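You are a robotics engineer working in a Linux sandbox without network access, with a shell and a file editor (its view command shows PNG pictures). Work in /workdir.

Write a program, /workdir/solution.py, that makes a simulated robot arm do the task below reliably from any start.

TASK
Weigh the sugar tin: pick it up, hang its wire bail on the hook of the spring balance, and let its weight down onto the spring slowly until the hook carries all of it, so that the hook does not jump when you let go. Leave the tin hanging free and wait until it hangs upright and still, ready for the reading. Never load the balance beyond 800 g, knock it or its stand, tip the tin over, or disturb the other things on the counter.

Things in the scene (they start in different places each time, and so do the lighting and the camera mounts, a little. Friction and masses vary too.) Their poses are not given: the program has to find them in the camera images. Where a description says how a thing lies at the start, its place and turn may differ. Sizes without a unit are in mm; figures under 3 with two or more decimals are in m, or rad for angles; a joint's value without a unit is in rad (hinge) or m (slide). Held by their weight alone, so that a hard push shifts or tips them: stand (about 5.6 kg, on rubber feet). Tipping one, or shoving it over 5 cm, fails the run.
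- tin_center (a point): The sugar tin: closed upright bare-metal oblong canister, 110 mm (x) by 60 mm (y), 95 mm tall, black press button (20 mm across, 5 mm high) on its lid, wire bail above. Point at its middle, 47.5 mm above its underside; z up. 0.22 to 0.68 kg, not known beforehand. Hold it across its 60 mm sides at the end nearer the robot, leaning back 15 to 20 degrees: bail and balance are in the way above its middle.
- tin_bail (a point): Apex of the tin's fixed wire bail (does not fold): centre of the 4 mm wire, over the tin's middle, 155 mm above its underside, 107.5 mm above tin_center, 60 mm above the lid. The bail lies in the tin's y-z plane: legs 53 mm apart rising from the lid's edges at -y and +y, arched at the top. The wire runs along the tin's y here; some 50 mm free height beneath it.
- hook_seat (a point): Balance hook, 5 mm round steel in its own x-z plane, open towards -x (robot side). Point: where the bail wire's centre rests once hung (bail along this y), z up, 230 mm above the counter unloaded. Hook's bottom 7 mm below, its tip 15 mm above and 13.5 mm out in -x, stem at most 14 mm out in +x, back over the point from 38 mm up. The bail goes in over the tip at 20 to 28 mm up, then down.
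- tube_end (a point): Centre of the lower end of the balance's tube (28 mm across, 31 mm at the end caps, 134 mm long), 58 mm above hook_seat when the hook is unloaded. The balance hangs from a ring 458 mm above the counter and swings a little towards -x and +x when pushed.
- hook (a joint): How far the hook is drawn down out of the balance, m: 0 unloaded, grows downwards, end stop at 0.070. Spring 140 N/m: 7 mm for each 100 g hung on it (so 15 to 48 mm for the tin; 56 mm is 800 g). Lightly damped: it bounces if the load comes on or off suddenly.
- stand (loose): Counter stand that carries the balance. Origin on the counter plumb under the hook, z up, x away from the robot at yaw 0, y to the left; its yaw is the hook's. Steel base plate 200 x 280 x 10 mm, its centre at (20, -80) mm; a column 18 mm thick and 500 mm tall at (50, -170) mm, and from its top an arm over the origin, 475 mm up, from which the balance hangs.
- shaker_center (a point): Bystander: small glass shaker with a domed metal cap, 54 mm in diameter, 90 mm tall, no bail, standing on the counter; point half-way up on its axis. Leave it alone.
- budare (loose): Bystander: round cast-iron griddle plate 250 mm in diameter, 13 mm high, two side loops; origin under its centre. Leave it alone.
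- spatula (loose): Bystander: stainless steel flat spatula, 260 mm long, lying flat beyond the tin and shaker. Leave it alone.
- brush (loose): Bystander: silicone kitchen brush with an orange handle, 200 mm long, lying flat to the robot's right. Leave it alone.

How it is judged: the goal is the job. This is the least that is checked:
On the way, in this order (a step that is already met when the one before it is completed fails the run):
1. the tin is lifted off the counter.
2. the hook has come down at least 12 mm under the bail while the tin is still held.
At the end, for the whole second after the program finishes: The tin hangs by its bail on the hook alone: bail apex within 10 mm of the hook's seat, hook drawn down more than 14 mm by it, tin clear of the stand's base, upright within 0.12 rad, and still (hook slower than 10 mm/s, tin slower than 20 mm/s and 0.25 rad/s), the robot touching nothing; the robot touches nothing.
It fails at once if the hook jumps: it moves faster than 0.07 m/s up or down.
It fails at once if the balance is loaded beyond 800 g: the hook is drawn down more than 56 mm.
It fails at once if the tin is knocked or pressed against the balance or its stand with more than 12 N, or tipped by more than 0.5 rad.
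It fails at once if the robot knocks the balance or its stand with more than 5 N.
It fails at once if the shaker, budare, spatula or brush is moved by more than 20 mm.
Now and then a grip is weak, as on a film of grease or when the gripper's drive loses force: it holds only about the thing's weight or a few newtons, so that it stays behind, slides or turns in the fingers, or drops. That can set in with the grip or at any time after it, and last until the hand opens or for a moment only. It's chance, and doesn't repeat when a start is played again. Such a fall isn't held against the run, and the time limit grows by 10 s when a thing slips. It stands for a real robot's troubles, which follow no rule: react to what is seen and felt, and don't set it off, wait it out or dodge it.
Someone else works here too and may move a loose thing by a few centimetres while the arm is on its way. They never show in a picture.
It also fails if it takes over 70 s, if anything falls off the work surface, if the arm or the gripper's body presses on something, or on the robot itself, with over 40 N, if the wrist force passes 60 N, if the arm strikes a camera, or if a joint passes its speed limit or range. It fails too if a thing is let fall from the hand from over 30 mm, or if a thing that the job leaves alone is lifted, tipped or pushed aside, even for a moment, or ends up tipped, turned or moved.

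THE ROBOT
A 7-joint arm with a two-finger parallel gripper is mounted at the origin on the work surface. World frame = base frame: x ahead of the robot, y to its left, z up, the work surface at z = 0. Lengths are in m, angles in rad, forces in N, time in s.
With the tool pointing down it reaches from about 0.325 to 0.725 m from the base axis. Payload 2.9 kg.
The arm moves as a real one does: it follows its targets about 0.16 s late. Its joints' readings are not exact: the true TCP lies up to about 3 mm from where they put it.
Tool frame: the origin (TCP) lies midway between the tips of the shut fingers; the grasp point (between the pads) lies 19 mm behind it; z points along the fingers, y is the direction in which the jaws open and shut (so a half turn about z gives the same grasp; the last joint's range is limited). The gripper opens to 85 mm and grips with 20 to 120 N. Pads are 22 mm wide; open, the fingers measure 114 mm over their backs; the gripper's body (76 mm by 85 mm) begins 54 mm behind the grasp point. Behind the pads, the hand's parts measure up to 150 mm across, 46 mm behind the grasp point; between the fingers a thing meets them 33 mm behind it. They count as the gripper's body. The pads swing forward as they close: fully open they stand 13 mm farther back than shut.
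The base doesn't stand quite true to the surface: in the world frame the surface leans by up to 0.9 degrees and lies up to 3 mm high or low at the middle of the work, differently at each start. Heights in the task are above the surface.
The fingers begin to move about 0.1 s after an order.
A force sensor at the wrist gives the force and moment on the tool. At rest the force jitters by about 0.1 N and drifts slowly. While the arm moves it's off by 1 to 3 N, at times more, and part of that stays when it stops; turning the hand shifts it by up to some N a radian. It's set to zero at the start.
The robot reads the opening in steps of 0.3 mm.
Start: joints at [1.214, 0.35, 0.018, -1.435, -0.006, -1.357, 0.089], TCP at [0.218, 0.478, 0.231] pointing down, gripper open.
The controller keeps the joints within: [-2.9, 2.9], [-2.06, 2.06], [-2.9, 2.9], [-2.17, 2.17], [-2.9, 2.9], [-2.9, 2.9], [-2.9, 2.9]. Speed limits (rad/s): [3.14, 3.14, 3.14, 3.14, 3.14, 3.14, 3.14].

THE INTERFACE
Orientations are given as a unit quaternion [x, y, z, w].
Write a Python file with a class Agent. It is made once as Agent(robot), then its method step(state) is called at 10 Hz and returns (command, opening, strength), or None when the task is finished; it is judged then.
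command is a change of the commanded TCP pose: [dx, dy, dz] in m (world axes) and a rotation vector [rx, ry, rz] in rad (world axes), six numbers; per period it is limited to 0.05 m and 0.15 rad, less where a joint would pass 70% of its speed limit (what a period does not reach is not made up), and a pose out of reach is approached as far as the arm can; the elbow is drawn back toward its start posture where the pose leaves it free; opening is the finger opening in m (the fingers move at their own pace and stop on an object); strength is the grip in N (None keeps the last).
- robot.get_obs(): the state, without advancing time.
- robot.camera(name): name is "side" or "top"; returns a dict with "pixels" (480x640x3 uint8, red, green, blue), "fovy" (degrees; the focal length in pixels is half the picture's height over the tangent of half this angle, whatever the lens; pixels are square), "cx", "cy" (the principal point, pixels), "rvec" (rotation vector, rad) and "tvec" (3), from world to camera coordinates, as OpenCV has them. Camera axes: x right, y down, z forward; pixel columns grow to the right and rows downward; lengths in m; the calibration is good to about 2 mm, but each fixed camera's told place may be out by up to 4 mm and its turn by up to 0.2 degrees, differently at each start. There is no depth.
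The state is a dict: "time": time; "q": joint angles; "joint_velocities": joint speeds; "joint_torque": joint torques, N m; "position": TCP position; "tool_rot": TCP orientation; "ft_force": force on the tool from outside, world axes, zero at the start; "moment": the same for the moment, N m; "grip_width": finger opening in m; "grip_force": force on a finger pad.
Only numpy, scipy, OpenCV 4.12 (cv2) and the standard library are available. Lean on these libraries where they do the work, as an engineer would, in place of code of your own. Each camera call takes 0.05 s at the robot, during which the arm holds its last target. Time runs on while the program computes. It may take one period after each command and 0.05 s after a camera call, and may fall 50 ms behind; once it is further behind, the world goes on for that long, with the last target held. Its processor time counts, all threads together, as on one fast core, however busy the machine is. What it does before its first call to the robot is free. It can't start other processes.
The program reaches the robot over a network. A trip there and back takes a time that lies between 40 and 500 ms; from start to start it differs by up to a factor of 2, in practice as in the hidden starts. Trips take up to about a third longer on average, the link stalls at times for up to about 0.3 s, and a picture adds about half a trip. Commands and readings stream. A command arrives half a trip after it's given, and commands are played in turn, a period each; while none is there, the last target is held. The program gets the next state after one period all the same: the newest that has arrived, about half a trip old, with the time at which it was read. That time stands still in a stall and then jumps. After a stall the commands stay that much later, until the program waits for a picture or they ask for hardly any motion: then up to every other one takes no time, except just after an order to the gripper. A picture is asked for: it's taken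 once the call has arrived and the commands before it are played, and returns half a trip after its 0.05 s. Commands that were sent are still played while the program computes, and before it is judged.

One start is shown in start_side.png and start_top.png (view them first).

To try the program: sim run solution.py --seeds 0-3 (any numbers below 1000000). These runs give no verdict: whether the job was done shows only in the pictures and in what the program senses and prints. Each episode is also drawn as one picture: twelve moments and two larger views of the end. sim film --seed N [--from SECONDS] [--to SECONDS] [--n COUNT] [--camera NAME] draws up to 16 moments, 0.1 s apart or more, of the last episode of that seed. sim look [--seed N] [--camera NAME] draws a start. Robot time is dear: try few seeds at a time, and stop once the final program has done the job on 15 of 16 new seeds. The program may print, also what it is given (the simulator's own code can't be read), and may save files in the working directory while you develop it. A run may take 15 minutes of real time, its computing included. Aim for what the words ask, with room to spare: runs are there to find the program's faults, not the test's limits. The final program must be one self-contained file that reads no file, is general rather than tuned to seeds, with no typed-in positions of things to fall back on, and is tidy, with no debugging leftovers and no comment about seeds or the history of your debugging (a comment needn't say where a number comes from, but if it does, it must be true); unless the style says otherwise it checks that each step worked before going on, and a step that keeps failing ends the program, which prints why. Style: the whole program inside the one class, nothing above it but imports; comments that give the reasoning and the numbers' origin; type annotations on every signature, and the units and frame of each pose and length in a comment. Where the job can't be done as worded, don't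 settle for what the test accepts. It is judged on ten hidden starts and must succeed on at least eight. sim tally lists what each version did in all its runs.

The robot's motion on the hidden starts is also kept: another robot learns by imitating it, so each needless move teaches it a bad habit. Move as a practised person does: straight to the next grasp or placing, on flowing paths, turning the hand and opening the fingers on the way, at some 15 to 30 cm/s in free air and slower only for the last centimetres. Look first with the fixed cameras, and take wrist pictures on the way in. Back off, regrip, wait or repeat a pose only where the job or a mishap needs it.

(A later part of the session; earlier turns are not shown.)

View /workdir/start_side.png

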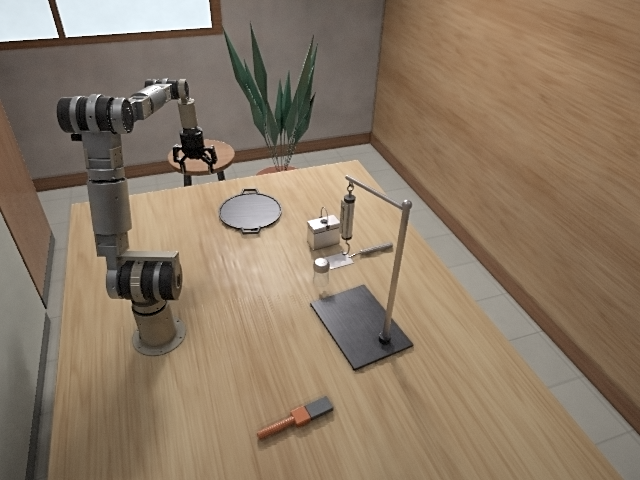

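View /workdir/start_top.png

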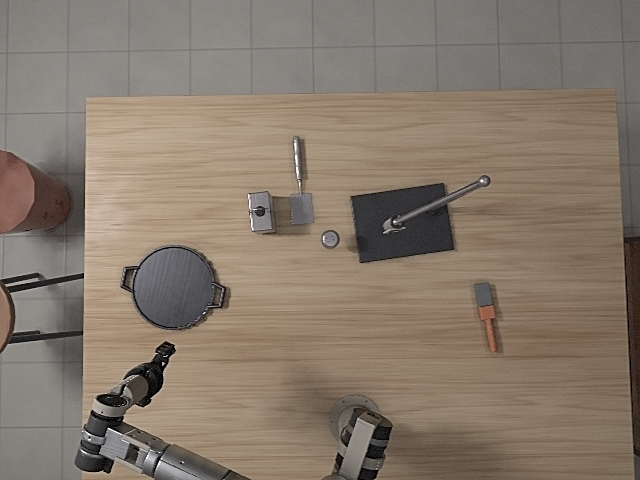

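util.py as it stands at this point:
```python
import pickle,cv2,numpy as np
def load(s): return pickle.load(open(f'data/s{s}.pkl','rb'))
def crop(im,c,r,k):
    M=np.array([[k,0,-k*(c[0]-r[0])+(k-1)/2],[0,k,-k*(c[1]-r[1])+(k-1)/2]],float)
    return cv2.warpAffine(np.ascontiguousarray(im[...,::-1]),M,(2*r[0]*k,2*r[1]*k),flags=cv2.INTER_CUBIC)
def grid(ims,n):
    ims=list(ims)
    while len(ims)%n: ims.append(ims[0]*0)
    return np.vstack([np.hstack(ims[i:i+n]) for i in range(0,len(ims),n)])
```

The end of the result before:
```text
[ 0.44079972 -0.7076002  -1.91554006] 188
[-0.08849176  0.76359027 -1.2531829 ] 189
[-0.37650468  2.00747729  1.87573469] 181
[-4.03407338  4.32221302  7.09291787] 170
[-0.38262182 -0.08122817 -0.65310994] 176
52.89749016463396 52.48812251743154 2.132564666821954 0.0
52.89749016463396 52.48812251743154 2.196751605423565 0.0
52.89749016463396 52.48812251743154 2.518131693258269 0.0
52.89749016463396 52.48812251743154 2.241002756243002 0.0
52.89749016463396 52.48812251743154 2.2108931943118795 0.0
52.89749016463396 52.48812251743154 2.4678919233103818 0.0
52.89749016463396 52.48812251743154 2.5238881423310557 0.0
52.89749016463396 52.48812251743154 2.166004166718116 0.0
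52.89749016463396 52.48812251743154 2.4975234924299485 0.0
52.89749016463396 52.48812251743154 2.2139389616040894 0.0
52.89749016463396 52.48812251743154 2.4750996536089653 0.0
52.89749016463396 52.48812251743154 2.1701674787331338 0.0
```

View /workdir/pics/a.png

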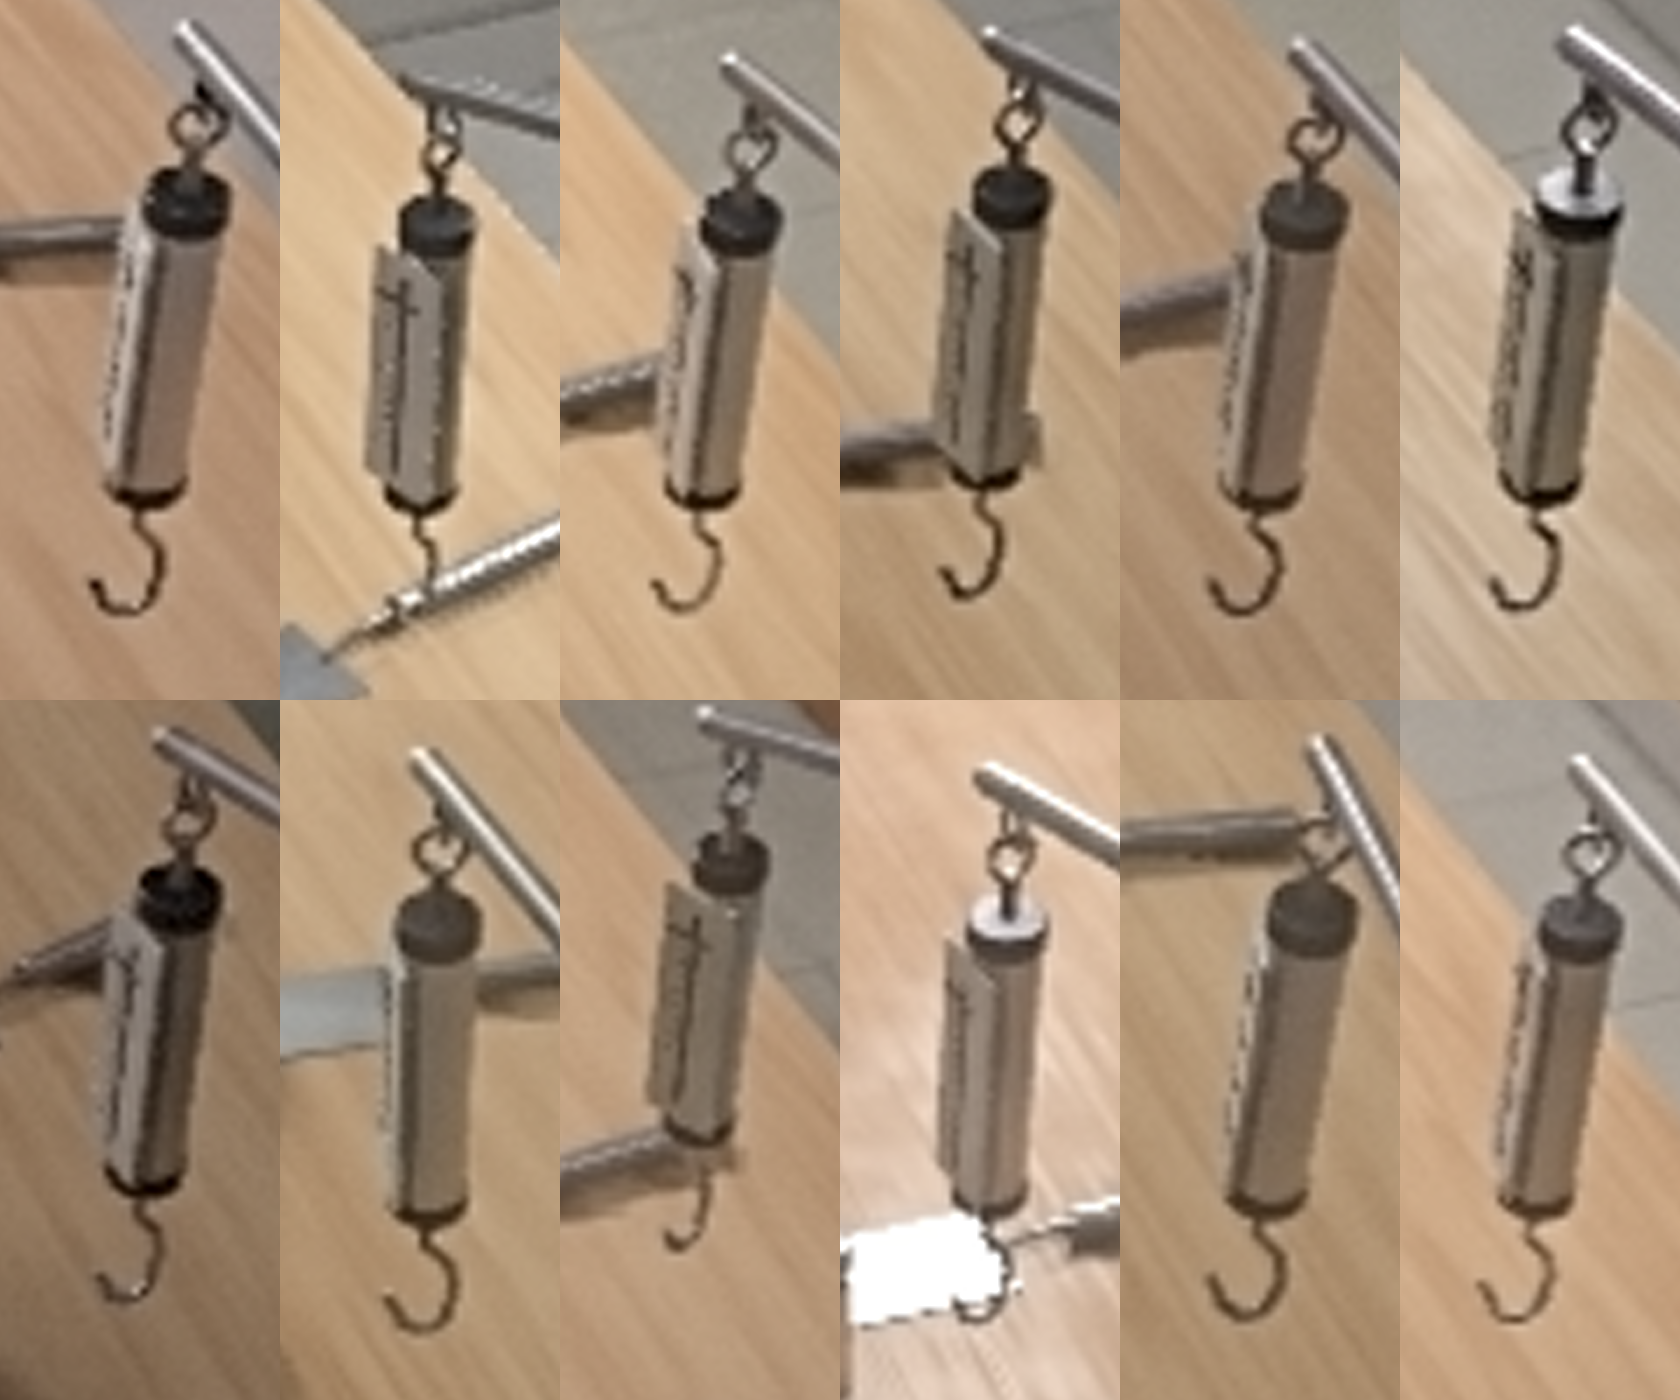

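```bash
cd /workdir; cat > vis.py <<'E'
from collections.abc import Callable, Generator, Sequence
from typing import Any

import cv2
import numpy as np
from scipy.ndimage import map_coordinates
from scipy.optimize import least_squares
from scipy.spatial.transform import Rotation


class Agent:
    # Layout of the scene vector that the pictures are fitted with.
    COUNTER = np.arange(0, 3)
    CAMERA = {"side": np.arange(3, 9), "top": np.arange(9, 15)}
    STAND = np.arange(15, 18)
    SWING = np.arange(18, 19)
    TIN = np.arange(19, 25)
    WORK_MIDDLE = np.array([0.525, 0.0, 0.0])
    TIN_SIZE = np.array([0.110, 0.060, 0.095])
    RING_HEIGHT = 0.458

    def __init__(self, robot: Any) -> None:
        self.robot = robot
        self.scene = np.zeros(25)
        self.views = {}

    @staticmethod
    def rot(vector):
        return cv2.Rodrigues(np.asarray(vector, float))[0]

    @staticmethod
    def pose(rotation, position):
        pose = np.eye(4)
        pose[:3, :3], pose[:3, 3] = rotation, position
        return pose

    @staticmethod
    def apply(pose, points):
        return np.asarray(points) @ pose[:3, :3].T + pose[:3, 3]

    def counter_pose(self, scene):
        height, lean_x, lean_y = scene[self.COUNTER]
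        lean = self.rot([lean_x, lean_y, 0])
        return self.pose(lean, self.WORK_MIDDLE - lean @ self.WORK_MIDDLE + [0, 0, height])

    def body_pose(self, body, scene):
        if body == "tin":
            x, y, z, roll, pitch, yaw = scene[self.TIN]
            return self.pose(self.rot([0, 0, yaw]) @ self.rot([roll, pitch, 0]), [x, y, z])
        x, y, yaw = scene[self.STAND]
        stand = self.pose(self.rot([0, 0, yaw]), [x, y, 0])
        if body == "stand":
            return stand
        swing, ring = self.rot([0, -scene[self.SWING][0], 0]), np.array([0, 0, self.RING_HEIGHT])
        return stand @ self.pose(swing, ring - swing @ ring)

    def camera_pose(self, name, scene):
        error = scene[self.CAMERA[name]]
        return self.pose(self.rot(error[3:]), error[:3]) @ self.views[name]["pose"] @ self.counter_pose(scene)

    def project(self, name, points):
        view = self.views[name]
        return points[..., :2] / points[..., 2:] * view["focal"] + view["centre"]

    def take_in(self, name, shot):
        rgb = shot["pixels"].astype(np.float32)
        total = rgb.sum(axis=2) + 30
        image = np.dstack([np.log(total), 4 * (rgb[..., 0] - rgb[..., 2]) / total])
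        smooth = cv2.GaussianBlur(image, (0, 0), 0.6)
        slope = np.dstack([cv2.Scharr(smooth, -1, 1, 0), cv2.Scharr(smooth, -1, 0, 1)]) / 32
        self.views[name] = {
            "image": image, "slope": slope,
            "pose": self.pose(self.rot(shot["rvec"]), shot["tvec"]),
            "focal": rgb.shape[0] / 2 / np.tan(np.radians(shot["fovy"]) / 2),
            "centre": np.array([shot["cx"], shot["cy"]])}

    def edges(self, body, eye):
        """rows: point(3), direction(3), tag"""
        rows = []
        def line(a, b, count, tag):
            a, b = np.array(a, float), np.array(b, float)
            for share in (np.arange(count) + 1) / (count + 1):
                rows.append([*(a + share * (b - a)), *((b - a) / np.linalg.norm(b - a)), tag])
        def rod(a, b, radius, count, tag, sides=(-1, 1)):
            across = np.cross(np.subtract(b, a), eye - a)
            across *= radius / np.linalg.norm(across)
            for side in sides:
                line(a + side * across, b + side * across, count, tag + (side > 0))
        def ring(centre, axis, radius, angles, tag):
            u = np.cross(axis, eye - centre); u /= np.linalg.norm(u)
            v = np.cross(u, axis); v /= np.linalg.norm(v)
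            for a in angles:
                rows.append([*(centre + radius * (np.cos(a) * v + np.sin(a) * u)), *(np.cos(a) * u - np.sin(a) * v), tag])
        def box(centre, half, bottom, top, spacing, tag, walls):
            corners = np.array([[1, -1], [1, 1], [-1, 1], [-1, -1]]) * half + centre
            facing = [np.dot(eye[:2] - corners[i], n) > 0.15 * abs(eye[2]) for i, n in enumerate([(1, 0), (0, 1), (-1, 0), (0, -1)])]
            for i in range(4):
                a, b = corners[i], corners[(i + 1) % 4]
                count = int(np.linalg.norm(b - a) / spacing)
                if walls or not facing[i]:
                    line([*a, top], [*b, top], count, tag + i)
                if facing[i]:
                    line([*a, bottom], [*b, bottom], count, tag + 4 + i)
                if walls and (facing[i] or facing[i - 1]) and abs(eye[1]) > 0.5*abs(eye[2]):
                    line([*a, bottom], [*a, top], int((top - bottom) / spacing), tag + 8 + i)
        up = np.array([0, 0, 1.0])
        full = np.linspace(0, 2 * np.pi, 12, endpoint=False)
        if body == "tin":
            box(0, self.TIN_SIZE[:2] / 2, 0, self.TIN_SIZE[2], 0.007, 0, True)
            ring(np.array([0, 0, 0.097]), up, 0.0145, full, 12)
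        elif body == "stand":
            box([0.02, -0.08], np.array([0.1, 0.14]), 0.002, 0.010, 0.014, 20, False)
            rod([0.05, -0.17, 0.05], [0.05, -0.17, 0.45], 0.009, 20, 32)
            rod([0.045, -0.153, 0.475], [0, 0, 0.475], 0.006, 12, 34)
            ball = np.array([0.05, -0.17, 0.5])
            ring(ball, (eye - ball) / np.linalg.norm(eye - ball) + [1e-3, 0, 0], 0.0125, full, 36)
        else:
            rod([0, 0, 0.295], [0, 0, 0.41], 0.014, 12, 40, (-1,) if eye[1] > 0 else (1,))
            ring(np.array([0, 0, 0.288]), up, 0.0155, np.linspace(-1.4, 1.4, 9), 42)
            ring(np.array([0, 0, 0.422]), up, 0.0155, np.pi + np.linspace(-1.5, 1.5, 8), 43)
        return np.array(rows)

    def outline(self, name, body, scene):
        seen = self.camera_pose(name, scene) @ self.body_pose(body, scene)
        rows = self.edges(body, np.linalg.inv(seen)[:3, 3])
        points = rows[:, :3]
        pixels = self.project(name, self.apply(seen, points))
        along = self.project(name, self.apply(seen, points + 1e-3 * rows[:, 3:6])) - pixels
        normals = along[:, ::-1] * [1, -1] / np.linalg.norm(along, axis=1, keepdims=True)
        return points, pixels, normals, rows[:, 6]

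    def contrast(self, name, pixels, normals):
        grid = pixels.astype(np.float32)
        slope = cv2.remap(self.views[name]["slope"], grid, None, cv2.INTER_CUBIC)
        normals = normals.astype(np.float32)
        across = slope[..., :2] * normals[..., :1] + slope[..., 2:] * normals[..., 1:]
        along = slope[..., :2] * normals[..., 1:] - slope[..., 2:] * normals[..., :1]
        return np.sqrt(np.maximum((across ** 2 - along ** 2).sum(axis=-1), 0))

    def fit(self, bodies, free, spread, reaches=(3.0, 2.0, 1.2, 1.0)):
        prior = self.scene[free].copy()
        for reach in reaches:
            matches = []
            self.dbg = []
            offsets = np.arange(-2 * reach, 2 * reach + 0.01, 0.125)
            for name, body in bodies:
                points, pixels, normals, tags = self.outline(name, body, self.scene)
                strength = self.contrast(name, pixels[:, None] + offsets[:, None] * normals[:, None], normals[:, None])
                peak = np.zeros_like(strength)
                peak[:, 1:-1] = strength[:, 1:-1] * (strength[:, 1:-1] >= np.maximum(strength[:, :-2], strength[:, 2:]))
                best = np.argmax(peak * np.exp(-0.5 * (offsets / reach) ** 2), axis=1)
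                found = peak[np.arange(len(best)), best]
                weight = found ** 2 / (found ** 2 + 0.06 ** 2)
                matches.append((name, body, points, pixels + offsets[best, None] * normals, normals, weight))
                self.dbg.append((name, tags, pixels, offsets[best], normals, weight))

            def misses(values):
                scene = self.scene.copy()
                scene[free] = prior + values * spread
                cameras = {name: self.camera_pose(name, scene) for name in self.views}
                return np.concatenate([
                    ((self.project(name, self.apply(cameras[name] @ self.body_pose(body, scene), points)) - target) * normals).sum(axis=1)
                    for name, body, points, target, normals, _ in matches])
            weights = np.concatenate([m[-1] for m in matches])
            values = (self.scene[free] - prior) / spread
            miss = misses(values)
            jacobian = np.column_stack([(misses(values + 1e-3 * unit) - miss) / 1e-3 for unit in np.eye(len(free))])
            step = np.zeros(len(free))
            for _ in range(6):
                weighted = jacobian.T * (weights / (1 + ((miss + jacobian @ step) / (0.5 * reach)) ** 2))
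                step = -np.linalg.solve(weighted @ jacobian + np.eye(len(free)), weighted @ miss + values)
            self.scene[free] = prior + (values + step) * spread
        return float(np.mean(weights * (np.abs(miss + jacobian @ step) < 0.8)))

    def find(self, body):
        """coarse top view search"""
        height, cell, size = (0.095, 0.004, (0.110, 0.060)) if body == "tin" else (0.010, 0.008, (0.2, 0.28))
        xs, ys = np.arange(0.2, 0.95, cell), np.arange(-0.6, 0.6, cell)
        plane = np.stack(np.broadcast_arrays(xs[:, None], ys[None], height), axis=-1)
        grid = self.project("top", self.apply(self.camera_pose("top", self.scene), plane)).astype(np.float32)
        light, warmth = cv2.split(cv2.remap(self.views["top"]["image"], grid, None, cv2.INTER_LINEAR))
        grey = np.clip(2 * (0.8 - warmth / np.median(warmth)), 0, 1)
        if body == "tin":
            spot = cv2.GaussianBlur(light, (0, 0), 5) - cv2.GaussianBlur(light, (0, 0), 1.8)
            bonus, mask = 1.0 * np.clip(spot, -0.25, 0.25), grey
        else:
            bonus, mask = 0, np.clip(2 * (np.median(light) - light), 0, 1) * (0.5 + 0.5 * grey)
        radius = int(np.hypot(*size) / 2 / cell) + 4
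        u, v = np.mgrid[-radius:radius + 1, -radius:radius + 1] * cell
        best = (-np.inf,)
        for yaw in np.radians(np.arange(-90, 90, 6)):
            outside = np.maximum(abs(u * np.cos(yaw) + v * np.sin(yaw)) - size[0] / 2, abs(v * np.cos(yaw) - u * np.sin(yaw)) - size[1] / 2)
            inner, rim = (outside < 0) & (outside > -5*cell), (outside > 0) & (outside < 3 * cell)
            score = cv2.filter2D(mask, -1, (inner / inner.sum() - rim / rim.sum()).astype(np.float32)) + bonus
            _, top, _, (j, i) = cv2.minMaxLoc(score)
            best = max(best, (top, xs[i], ys[j], yaw))
        return best

    def survey(self):
        t = self.find("tin"); s = self.find("stand")
        self.scene[self.TIN] = [t[1], t[2], 0, 0, 0, t[3]]
        self.scene[self.STAND] = [*(np.array(s[1:3]) - self.rot([0, 0, s[3]])[:2, :2] @ [0.02, -0.08]), s[3]]
        flat = self.TIN[[0, 1, 5]]
        self.fit([("top", "tin"), ("top", "stand")], np.r_[self.STAND, flat], np.array([.02, .02, .1] * 2), (3.0, 2.0))
        free = np.r_[0:19, flat]
        spread = np.r_[0.002, 0.007, 0.007, ([0.002] * 3 + [0.0017] * 3) * 2, .02, .02, .1, 0.003, .02, .02, .1]
        q = self.fit([("top", "tin"), ("top", "stand"), ("side", "tin"), ("side", "stand"), ("side", "balance")], free, spread, (4.0, 3.0, 2.0, 1.2, 1.0))
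        return t[0], s[0], q
E
cat > tv.py <<'E'
from util import *
import vis,time,collections
np.set_printoptions(precision=1,suppress=True,linewidth=200)
res=collections.defaultdict(list);ims=collections.defaultdict(list)
def draw(a,name,c,r,k,pix):
    im=crop(pix,c,r,k)
    for n,tags,p,o,nr,w in a.dbg:
        if n!=name: continue
        for P,O,N,W in zip(p,o,nr,w):
            q=(P-c+r)*k+(k-1)/2; cv2.circle(im,tuple(np.round(q).astype(int)),1,(0,0,255),-1)
            q=q+O*N*k
            if W>.3: cv2.circle(im,tuple(np.round(q).astype(int)),1,(0,255,0),-1)
    return im
if __name__=='__main__':
  for s in range(12):
    d=load(s);a=vis.Agent(None);t=time.process_time()
    for n in('side','top'):a.take_in(n,d[n])
    q=a.survey();print(s,'%.2f'%(time.process_time()-t),np.array(q)*100,a.scene*1000)
    for n,tags,p,o,nr,w in a.dbg:
        for g in set(tags):
            k=(tags==g)&(w>.3)
            if k.sum()>1: res[n,int(g)].append(np.median(o[k]))
    for n in('side','top'):
        c=a.project(n,a.apply(a.camera_pose(n,a.scene)@a.body_pose('tin',a.scene),[0,0,.07]))
        ims[n].append(draw(a,n,c,(36,36),6,d[n]['pixels']))
    c=a.project('side',a.apply(a.camera_pose('side',a.scene)@a.body_pose('stand',a.scene),[0,-.08,.26]))
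    ims['st'].append(draw(a,'side',c,(65,125),4,d['side']['pixels']))
  for k in sorted(res): print(k,len(res[k]),'%.2f %.2f'%(np.mean(res[k]),np.std(res[k])))
  cv2.imwrite('pics/a.png',grid(ims['top'],4));cv2.imwrite('pics/b.png',grid(ims['side'],4));cv2.imwrite('pics/c.png',grid(ims['st'][:3],3))
E
python3 tv.py
```

View /workdir/pics/b.png

View /workdir/pics/c.png

```text
0 0.24 [110.5  74.4  73.8] [   0.2    7.4    4.8   -0.3    0.9    0.1   -0.9   -1.2    0.6   -0.4   -0.5   -1.     1.1   -0.3    0.3  625.8 -257.3 -298.6    0.3  487.9  190.7    0.     0.     0.   238.1]
1 0.22 [107.6  80.   72. ] [  -1.4   -4.4   12.4    2.1    1.2   -1.    -2.6    1.2    0.3   -2.1    1.5    0.9   -0.8   -2.5    0.8  623.8  -81.7  365.4    0.3  624.4  228.9    0.     0.     0.  -157.5]
2 0.23 [111.7  77.4  76.8] [  -0.7    6.8   -2.5   -0.2   -0.1    0.9    0.1   -0.9   -0.1    0.7    0.1    0.2    0.3    0.4    0.6  671.3 -173.5 -136.2   -0.   425.5  355.4    0.     0.     0.    20.2]
3 0.23 [89.5 78.9 74.7] [  -1.8   -1.8  -12.7    0.1    1.6    2.2   -2.     0.1   -0.3    0.6    0.4   -0.8    0.3    0.3    0.2  608.9 -116.5  118.1   -0.1  579.7  195.9    0.     0.     0.  -350.6]
4 0.24 [106.1  71.6  76.4] [   1.1   -3.5   11.6    0.7   -0.7   -0.4    0.1   -1.    -0.2   -0.1    0.7   -0.3   -0.2   -0.1    1.5  629.5 -257.1 -240.8   -0.1  471.5  258.     0.     0.     0.   -79.3]
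5 0.23 [109.   72.2  76.7] [  -0.3   10.5    2.5    0.8   -0.    -0.1    0.     0.2    0.2   -0.3    0.7    0.3   -0.3   -0.7    0.4  661.6 -252.7 -151.3   -0.   524.6  -77.1    0.     0.     0.  -519.9]
6 0.23 [109.8  71.1  73.4] [   0.1    0.5    7.9    0.6   -0.3    1.5    0.4    0.4    0.8    1.1    1.    -0.8   -0.6    1.2   -0.3  586.3 -198.7   88.4    0.4  515.9   39.7    0.     0.     0.    85.1]
7 0.22 [106.4  76.3  70.5] [   0.4    4.    -3.3   -0.3   -0.5   -0.5    0.2   -0.9    0.6   -0.    -0.2    0.4    1.3   -0.3    0.1  504.5 -224.9 -265.3   -0.4  536.2  258.1    0.     0.     0.   292. ]
8 0.22 [108.4  82.8  71.4] [  -1.1   -4.7    6.3    0.3    1.2    0.4   -2.    -0.1    0.2   -0.4    0.2   -0.1    0.1   -0.6    0.2  683.7 -102.   404.    -0.1  481.6  -46.2    0.     0.     0.  -237.8]
9 0.23 [108.8  82.9  70.5] [ -1.1  -9.5  10.4  -1.7   0.7   0.2  -0.7  -2.    0.4   0.2  -1.6   0.5   1.2   0.9  -0.2 542.8 -96.8 137.6  -0.3 505.6 105.6   0.    0.    0.  492.7]
10 0.23 [106.2  74.9  71. ] [   0.6    6.1   12.4   -0.5   -1.     0.1    1.1   -0.4    0.3    0.9   -0.2    0.    -0.4    0.5   -0.2  599.1 -302.1 -428.2   -0.4  441.6  368.7    0.     0.     0.   600.5]
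11 0.23 [109.1  73.9  75.5] [  -0.3   -4.3   -2.9    1.1   -0.2    0.7   -0.     0.9   -0.1    0.3    1.2   -0.1   -0.7    0.3    0.3  677.2 -206.1 -302.9   -0.2  473.5   22.9    0.     0.     0.  -408. ]
('side', 0) 12 0.54 0.58
('side', 1) 12 0.34 0.24
('side', 2) 12 0.31 0.31
('side', 3) 12 0.44 0.26
('side', 6) 8 -0.20 0.29
('side', 7) 12 -0.12 0.16
('side', 8) 12 0.53 0.35
('side', 10) 8 -0.66 0.30
('side', 11) 12 -0.14 0.31
('side', 12) 12 0.31 0.13
('side', 20) 12 0.16 0.17
('side', 21) 12 0.23 0.11
('side', 22) 2 -0.34 0.09
('side', 26) 10 0.14 0.36
('side', 27) 12 0.14 0.14
('side', 32) 12 -0.36 0.17
('side', 33) 12 0.07 0.12
('side', 34) 12 -0.18 0.38
('side', 35) 12 0.30 0.52
('side', 36) 12 0.85 0.56
('side', 41) 12 0.08 0.10
('side', 42) 12 0.74 0.27
('side', 43) 12 0.64 0.31
('top', 0) 12 0.11 0.44
('top', 1) 12 0.53 0.27
('top', 2) 12 0.03 0.44
('top', 3) 12 0.57 0.26
('top', 7) 2 0.25 0.12
('top', 12) 12 0.01 0.16
('top', 20) 12 -0.23 0.16
('top', 21) 9 0.09 0.33
('top', 22) 11 -0.26 0.09
('top', 23) 12 0.08 0.13
('top', 25) 3 0.06 0.09
('top', 26) 1 0.06 0.00
('top', 32) 12 -0.09 0.26
('top', 33) 12 0.08 0.20
('top', 34) 12 -0.27 0.55
('top', 35) 12 0.05 0.38
('top', 36) 12 0.62 0.27
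```

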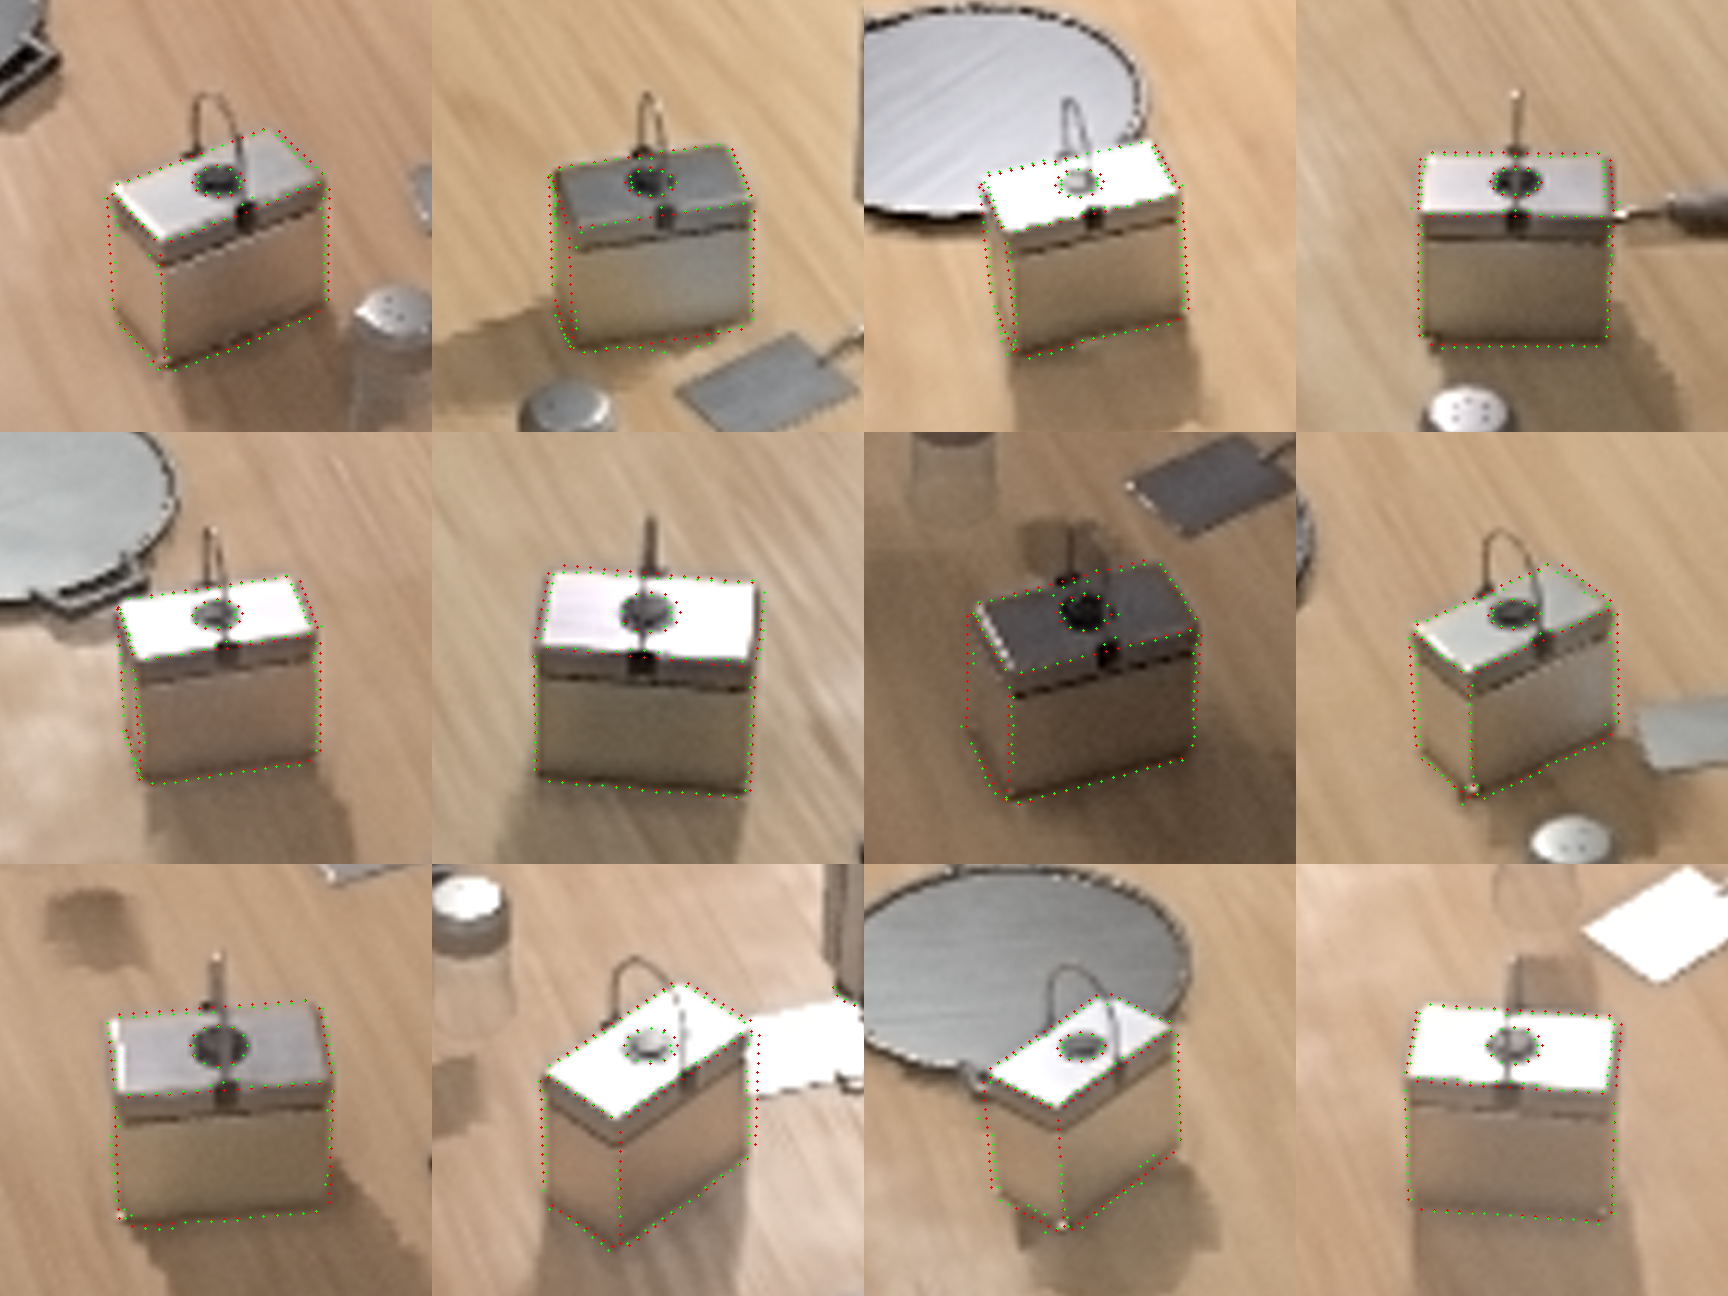

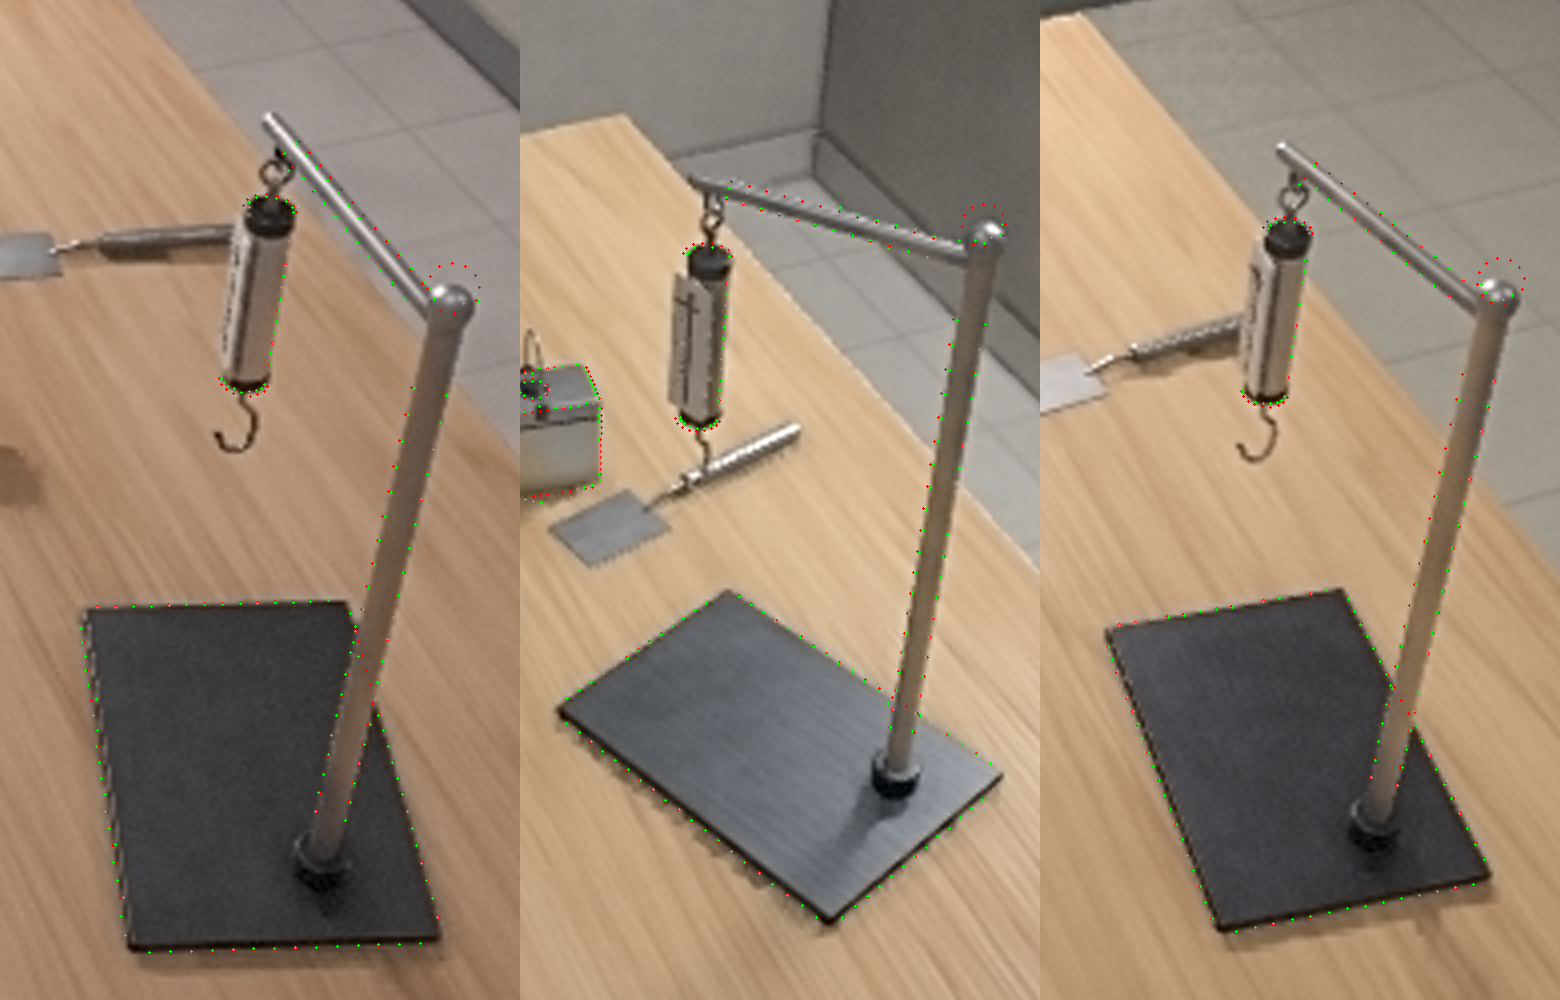

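```bash
cd /workdir; sed -i 's/-0.17, 0.5\])/-0.17, 0.487])/; s/self.TIN_SIZE\[:2\] \/ 2, 0, self.TIN_SIZE\[2\]/self.TIN_SIZE[:2] \/ 2 - 0.001, 0.001, self.TIN_SIZE[2] - 0.0005/; s/0.0125, full/0.012, full/; s/up, 0.0155/up, 0.0145/; s/\[0, 0, 0.475\], 0.006/[0, 0, 0.475], 0.0055/' vis.py; python3 tv.py
```

View /workdir/pics/c.png

```text
0 0.25 [110.5  74.4  75.6] [   0.3    7.7    5.2   -0.8    1.2    0.2   -1.1   -1.7   -0.3   -0.3   -1.    -1.3    0.8   -0.3    0.8  626.8 -257.5 -300.9    0.1  489.3  190.9    0.     0.     0.   229. ]
1 0.24 [107.6  80.   74.9] [  -0.5   -1.7   14.6    1.6    1.4   -0.4   -3.     1.2   -0.4   -1.6    1.    -0.5   -1.2   -2.6    0.8  624.   -81.3  366.7   -0.   625.5  229.6    0.     0.     0.  -143. ]
2 0.25 [111.7  77.4  81.8] [  -0.     8.9   -1.5   -0.9    0.2    1.3   -0.1   -0.8   -0.9    1.1   -0.5   -0.9   -0.2    0.3    0.6  671.7 -173.2 -137.7   -0.4  425.3  354.6    0.     0.     0.    21.7]
3 0.25 [89.5 78.9 77.5] [  -1.5   -1.   -13.1   -0.1    1.6    2.2   -2.     0.1   -0.5    0.7    0.2   -1.1    0.3    0.2    0.1  608.8 -116.7  118.6   -0.   579.9  195.4    0.     0.     0.  -369.3]
4 0.25 [106.1  71.6  84.8] [   1.    -2.1   10.6    0.5   -0.5    0.1    0.1   -0.5   -0.1    0.1    0.5   -0.7   -0.4    0.2    0.9  629.6 -256.5 -240.9   -0.1  470.1  259.2    0.     0.     0.   -63. ]
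5 0.25 [109.   72.2  82.8] [   0.1   10.6    2.2    0.8   -0.1   -0.5   -0.2   -0.2   -0.2   -0.5    0.6    0.2   -0.1   -1.1    1.   661.7 -253.3 -151.1    0.1  525.   -77.3    0.     0.     0.  -524.7]
6 0.25 [109.8  71.1  74.4] [   0.8   -0.1    7.7    0.5   -0.3    1.4    0.1    0.6    0.8    1.     0.9   -1.5   -0.6    0.9   -0.6  586.1 -198.8   87.4    0.6  515.6   38.8    0.     0.     0.    69.3]
7 0.25 [106.4  76.3  78.1] [   0.2    8.2   -5.3   -0.6    0.1    0.2    0.2   -1.1   -0.2    0.3   -0.5   -0.3    0.8    0.1    0.4  505.3 -224.1 -265.     0.1  536.6  258.2    0.     0.     0.   294.3]
8 0.25 [108.4  82.8  75. ] [  -1.2   -5.5    6.2    0.4    1.3    0.3   -2.    -0.1    0.2   -0.6    0.2   -0.1    0.1   -0.6    0.3  683.9 -101.9  402.8   -0.   481.1  -45.9    0.     0.     0.  -234. ]
9 0.25 [108.8  82.9  77.2] [  0.   -6.8  12.3  -2.2   0.7   0.1  -1.   -2.1   0.1   0.3  -2.1  -0.6   1.2   0.4  -0.2 542.1 -97.2 138.1  -0.3 504.6 104.9   0.    0.    0.  502.2]
10 0.24 [106.2  74.9  76.1] [   1.4    6.7   12.1   -0.5   -1.4   -0.3    1.2   -0.5    0.2    0.8   -0.3   -0.2   -0.2    0.2   -0.2  598.7 -302.7 -427.5   -0.1  442.   367.3    0.     0.     0.   592.1]
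11 0.23 [109.1  73.9  81.2] [  -0.1   -4.1   -2.5    0.7   -0.5    0.1    0.2    0.5   -0.8    0.2    0.7    0.4   -0.8   -0.     0.7  677.3 -207.  -304.1   -0.   474.3   22.3    0.     0.     0.  -420. ]
('side', 0) 12 0.55 0.46
('side', 1) 12 0.05 0.16
('side', 2) 12 0.23 0.17
('side', 3) 12 0.30 0.24
('side', 6) 8 -0.41 0.49
('side', 7) 12 -0.53 0.18
('side', 8) 12 0.15 0.33
('side', 10) 8 -0.41 0.22
('side', 11) 12 -0.02 0.24
('side', 12) 12 0.35 0.14
('side', 20) 12 0.06 0.14
('side', 21) 12 0.23 0.08
('side', 22) 2 -0.31 0.06
('side', 26) 10 0.00 0.26
('side', 27) 12 0.16 0.13
('side', 32) 12 -0.36 0.16
('side', 33) 12 0.09 0.15
('side', 34) 12 0.07 0.19
('side', 35) 12 0.12 0.52
('side', 36) 12 -0.20 0.24
('side', 41) 12 0.10 0.11
('side', 42) 12 0.54 0.15
('side', 43) 12 0.32 0.19
('top', 0) 12 0.05 0.39
('top', 1) 12 0.26 0.28
('top', 2) 12 0.11 0.59
('top', 3) 12 0.31 0.21
('top', 7) 2 0.44 0.44
('top', 12) 12 0.04 0.13
('top', 20) 12 -0.17 0.11
('top', 21) 9 0.06 0.31
('top', 22) 11 -0.29 0.13
('top', 23) 12 0.11 0.11
('top', 25) 3 0.02 0.08
('top', 26) 1 0.00 0.00
('top', 32) 12 -0.11 0.30
('top', 33) 12 0.09 0.20
('top', 34) 12 -0.21 0.69
('top', 35) 12 0.09 0.51
('top', 36) 12 0.02 0.18
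```

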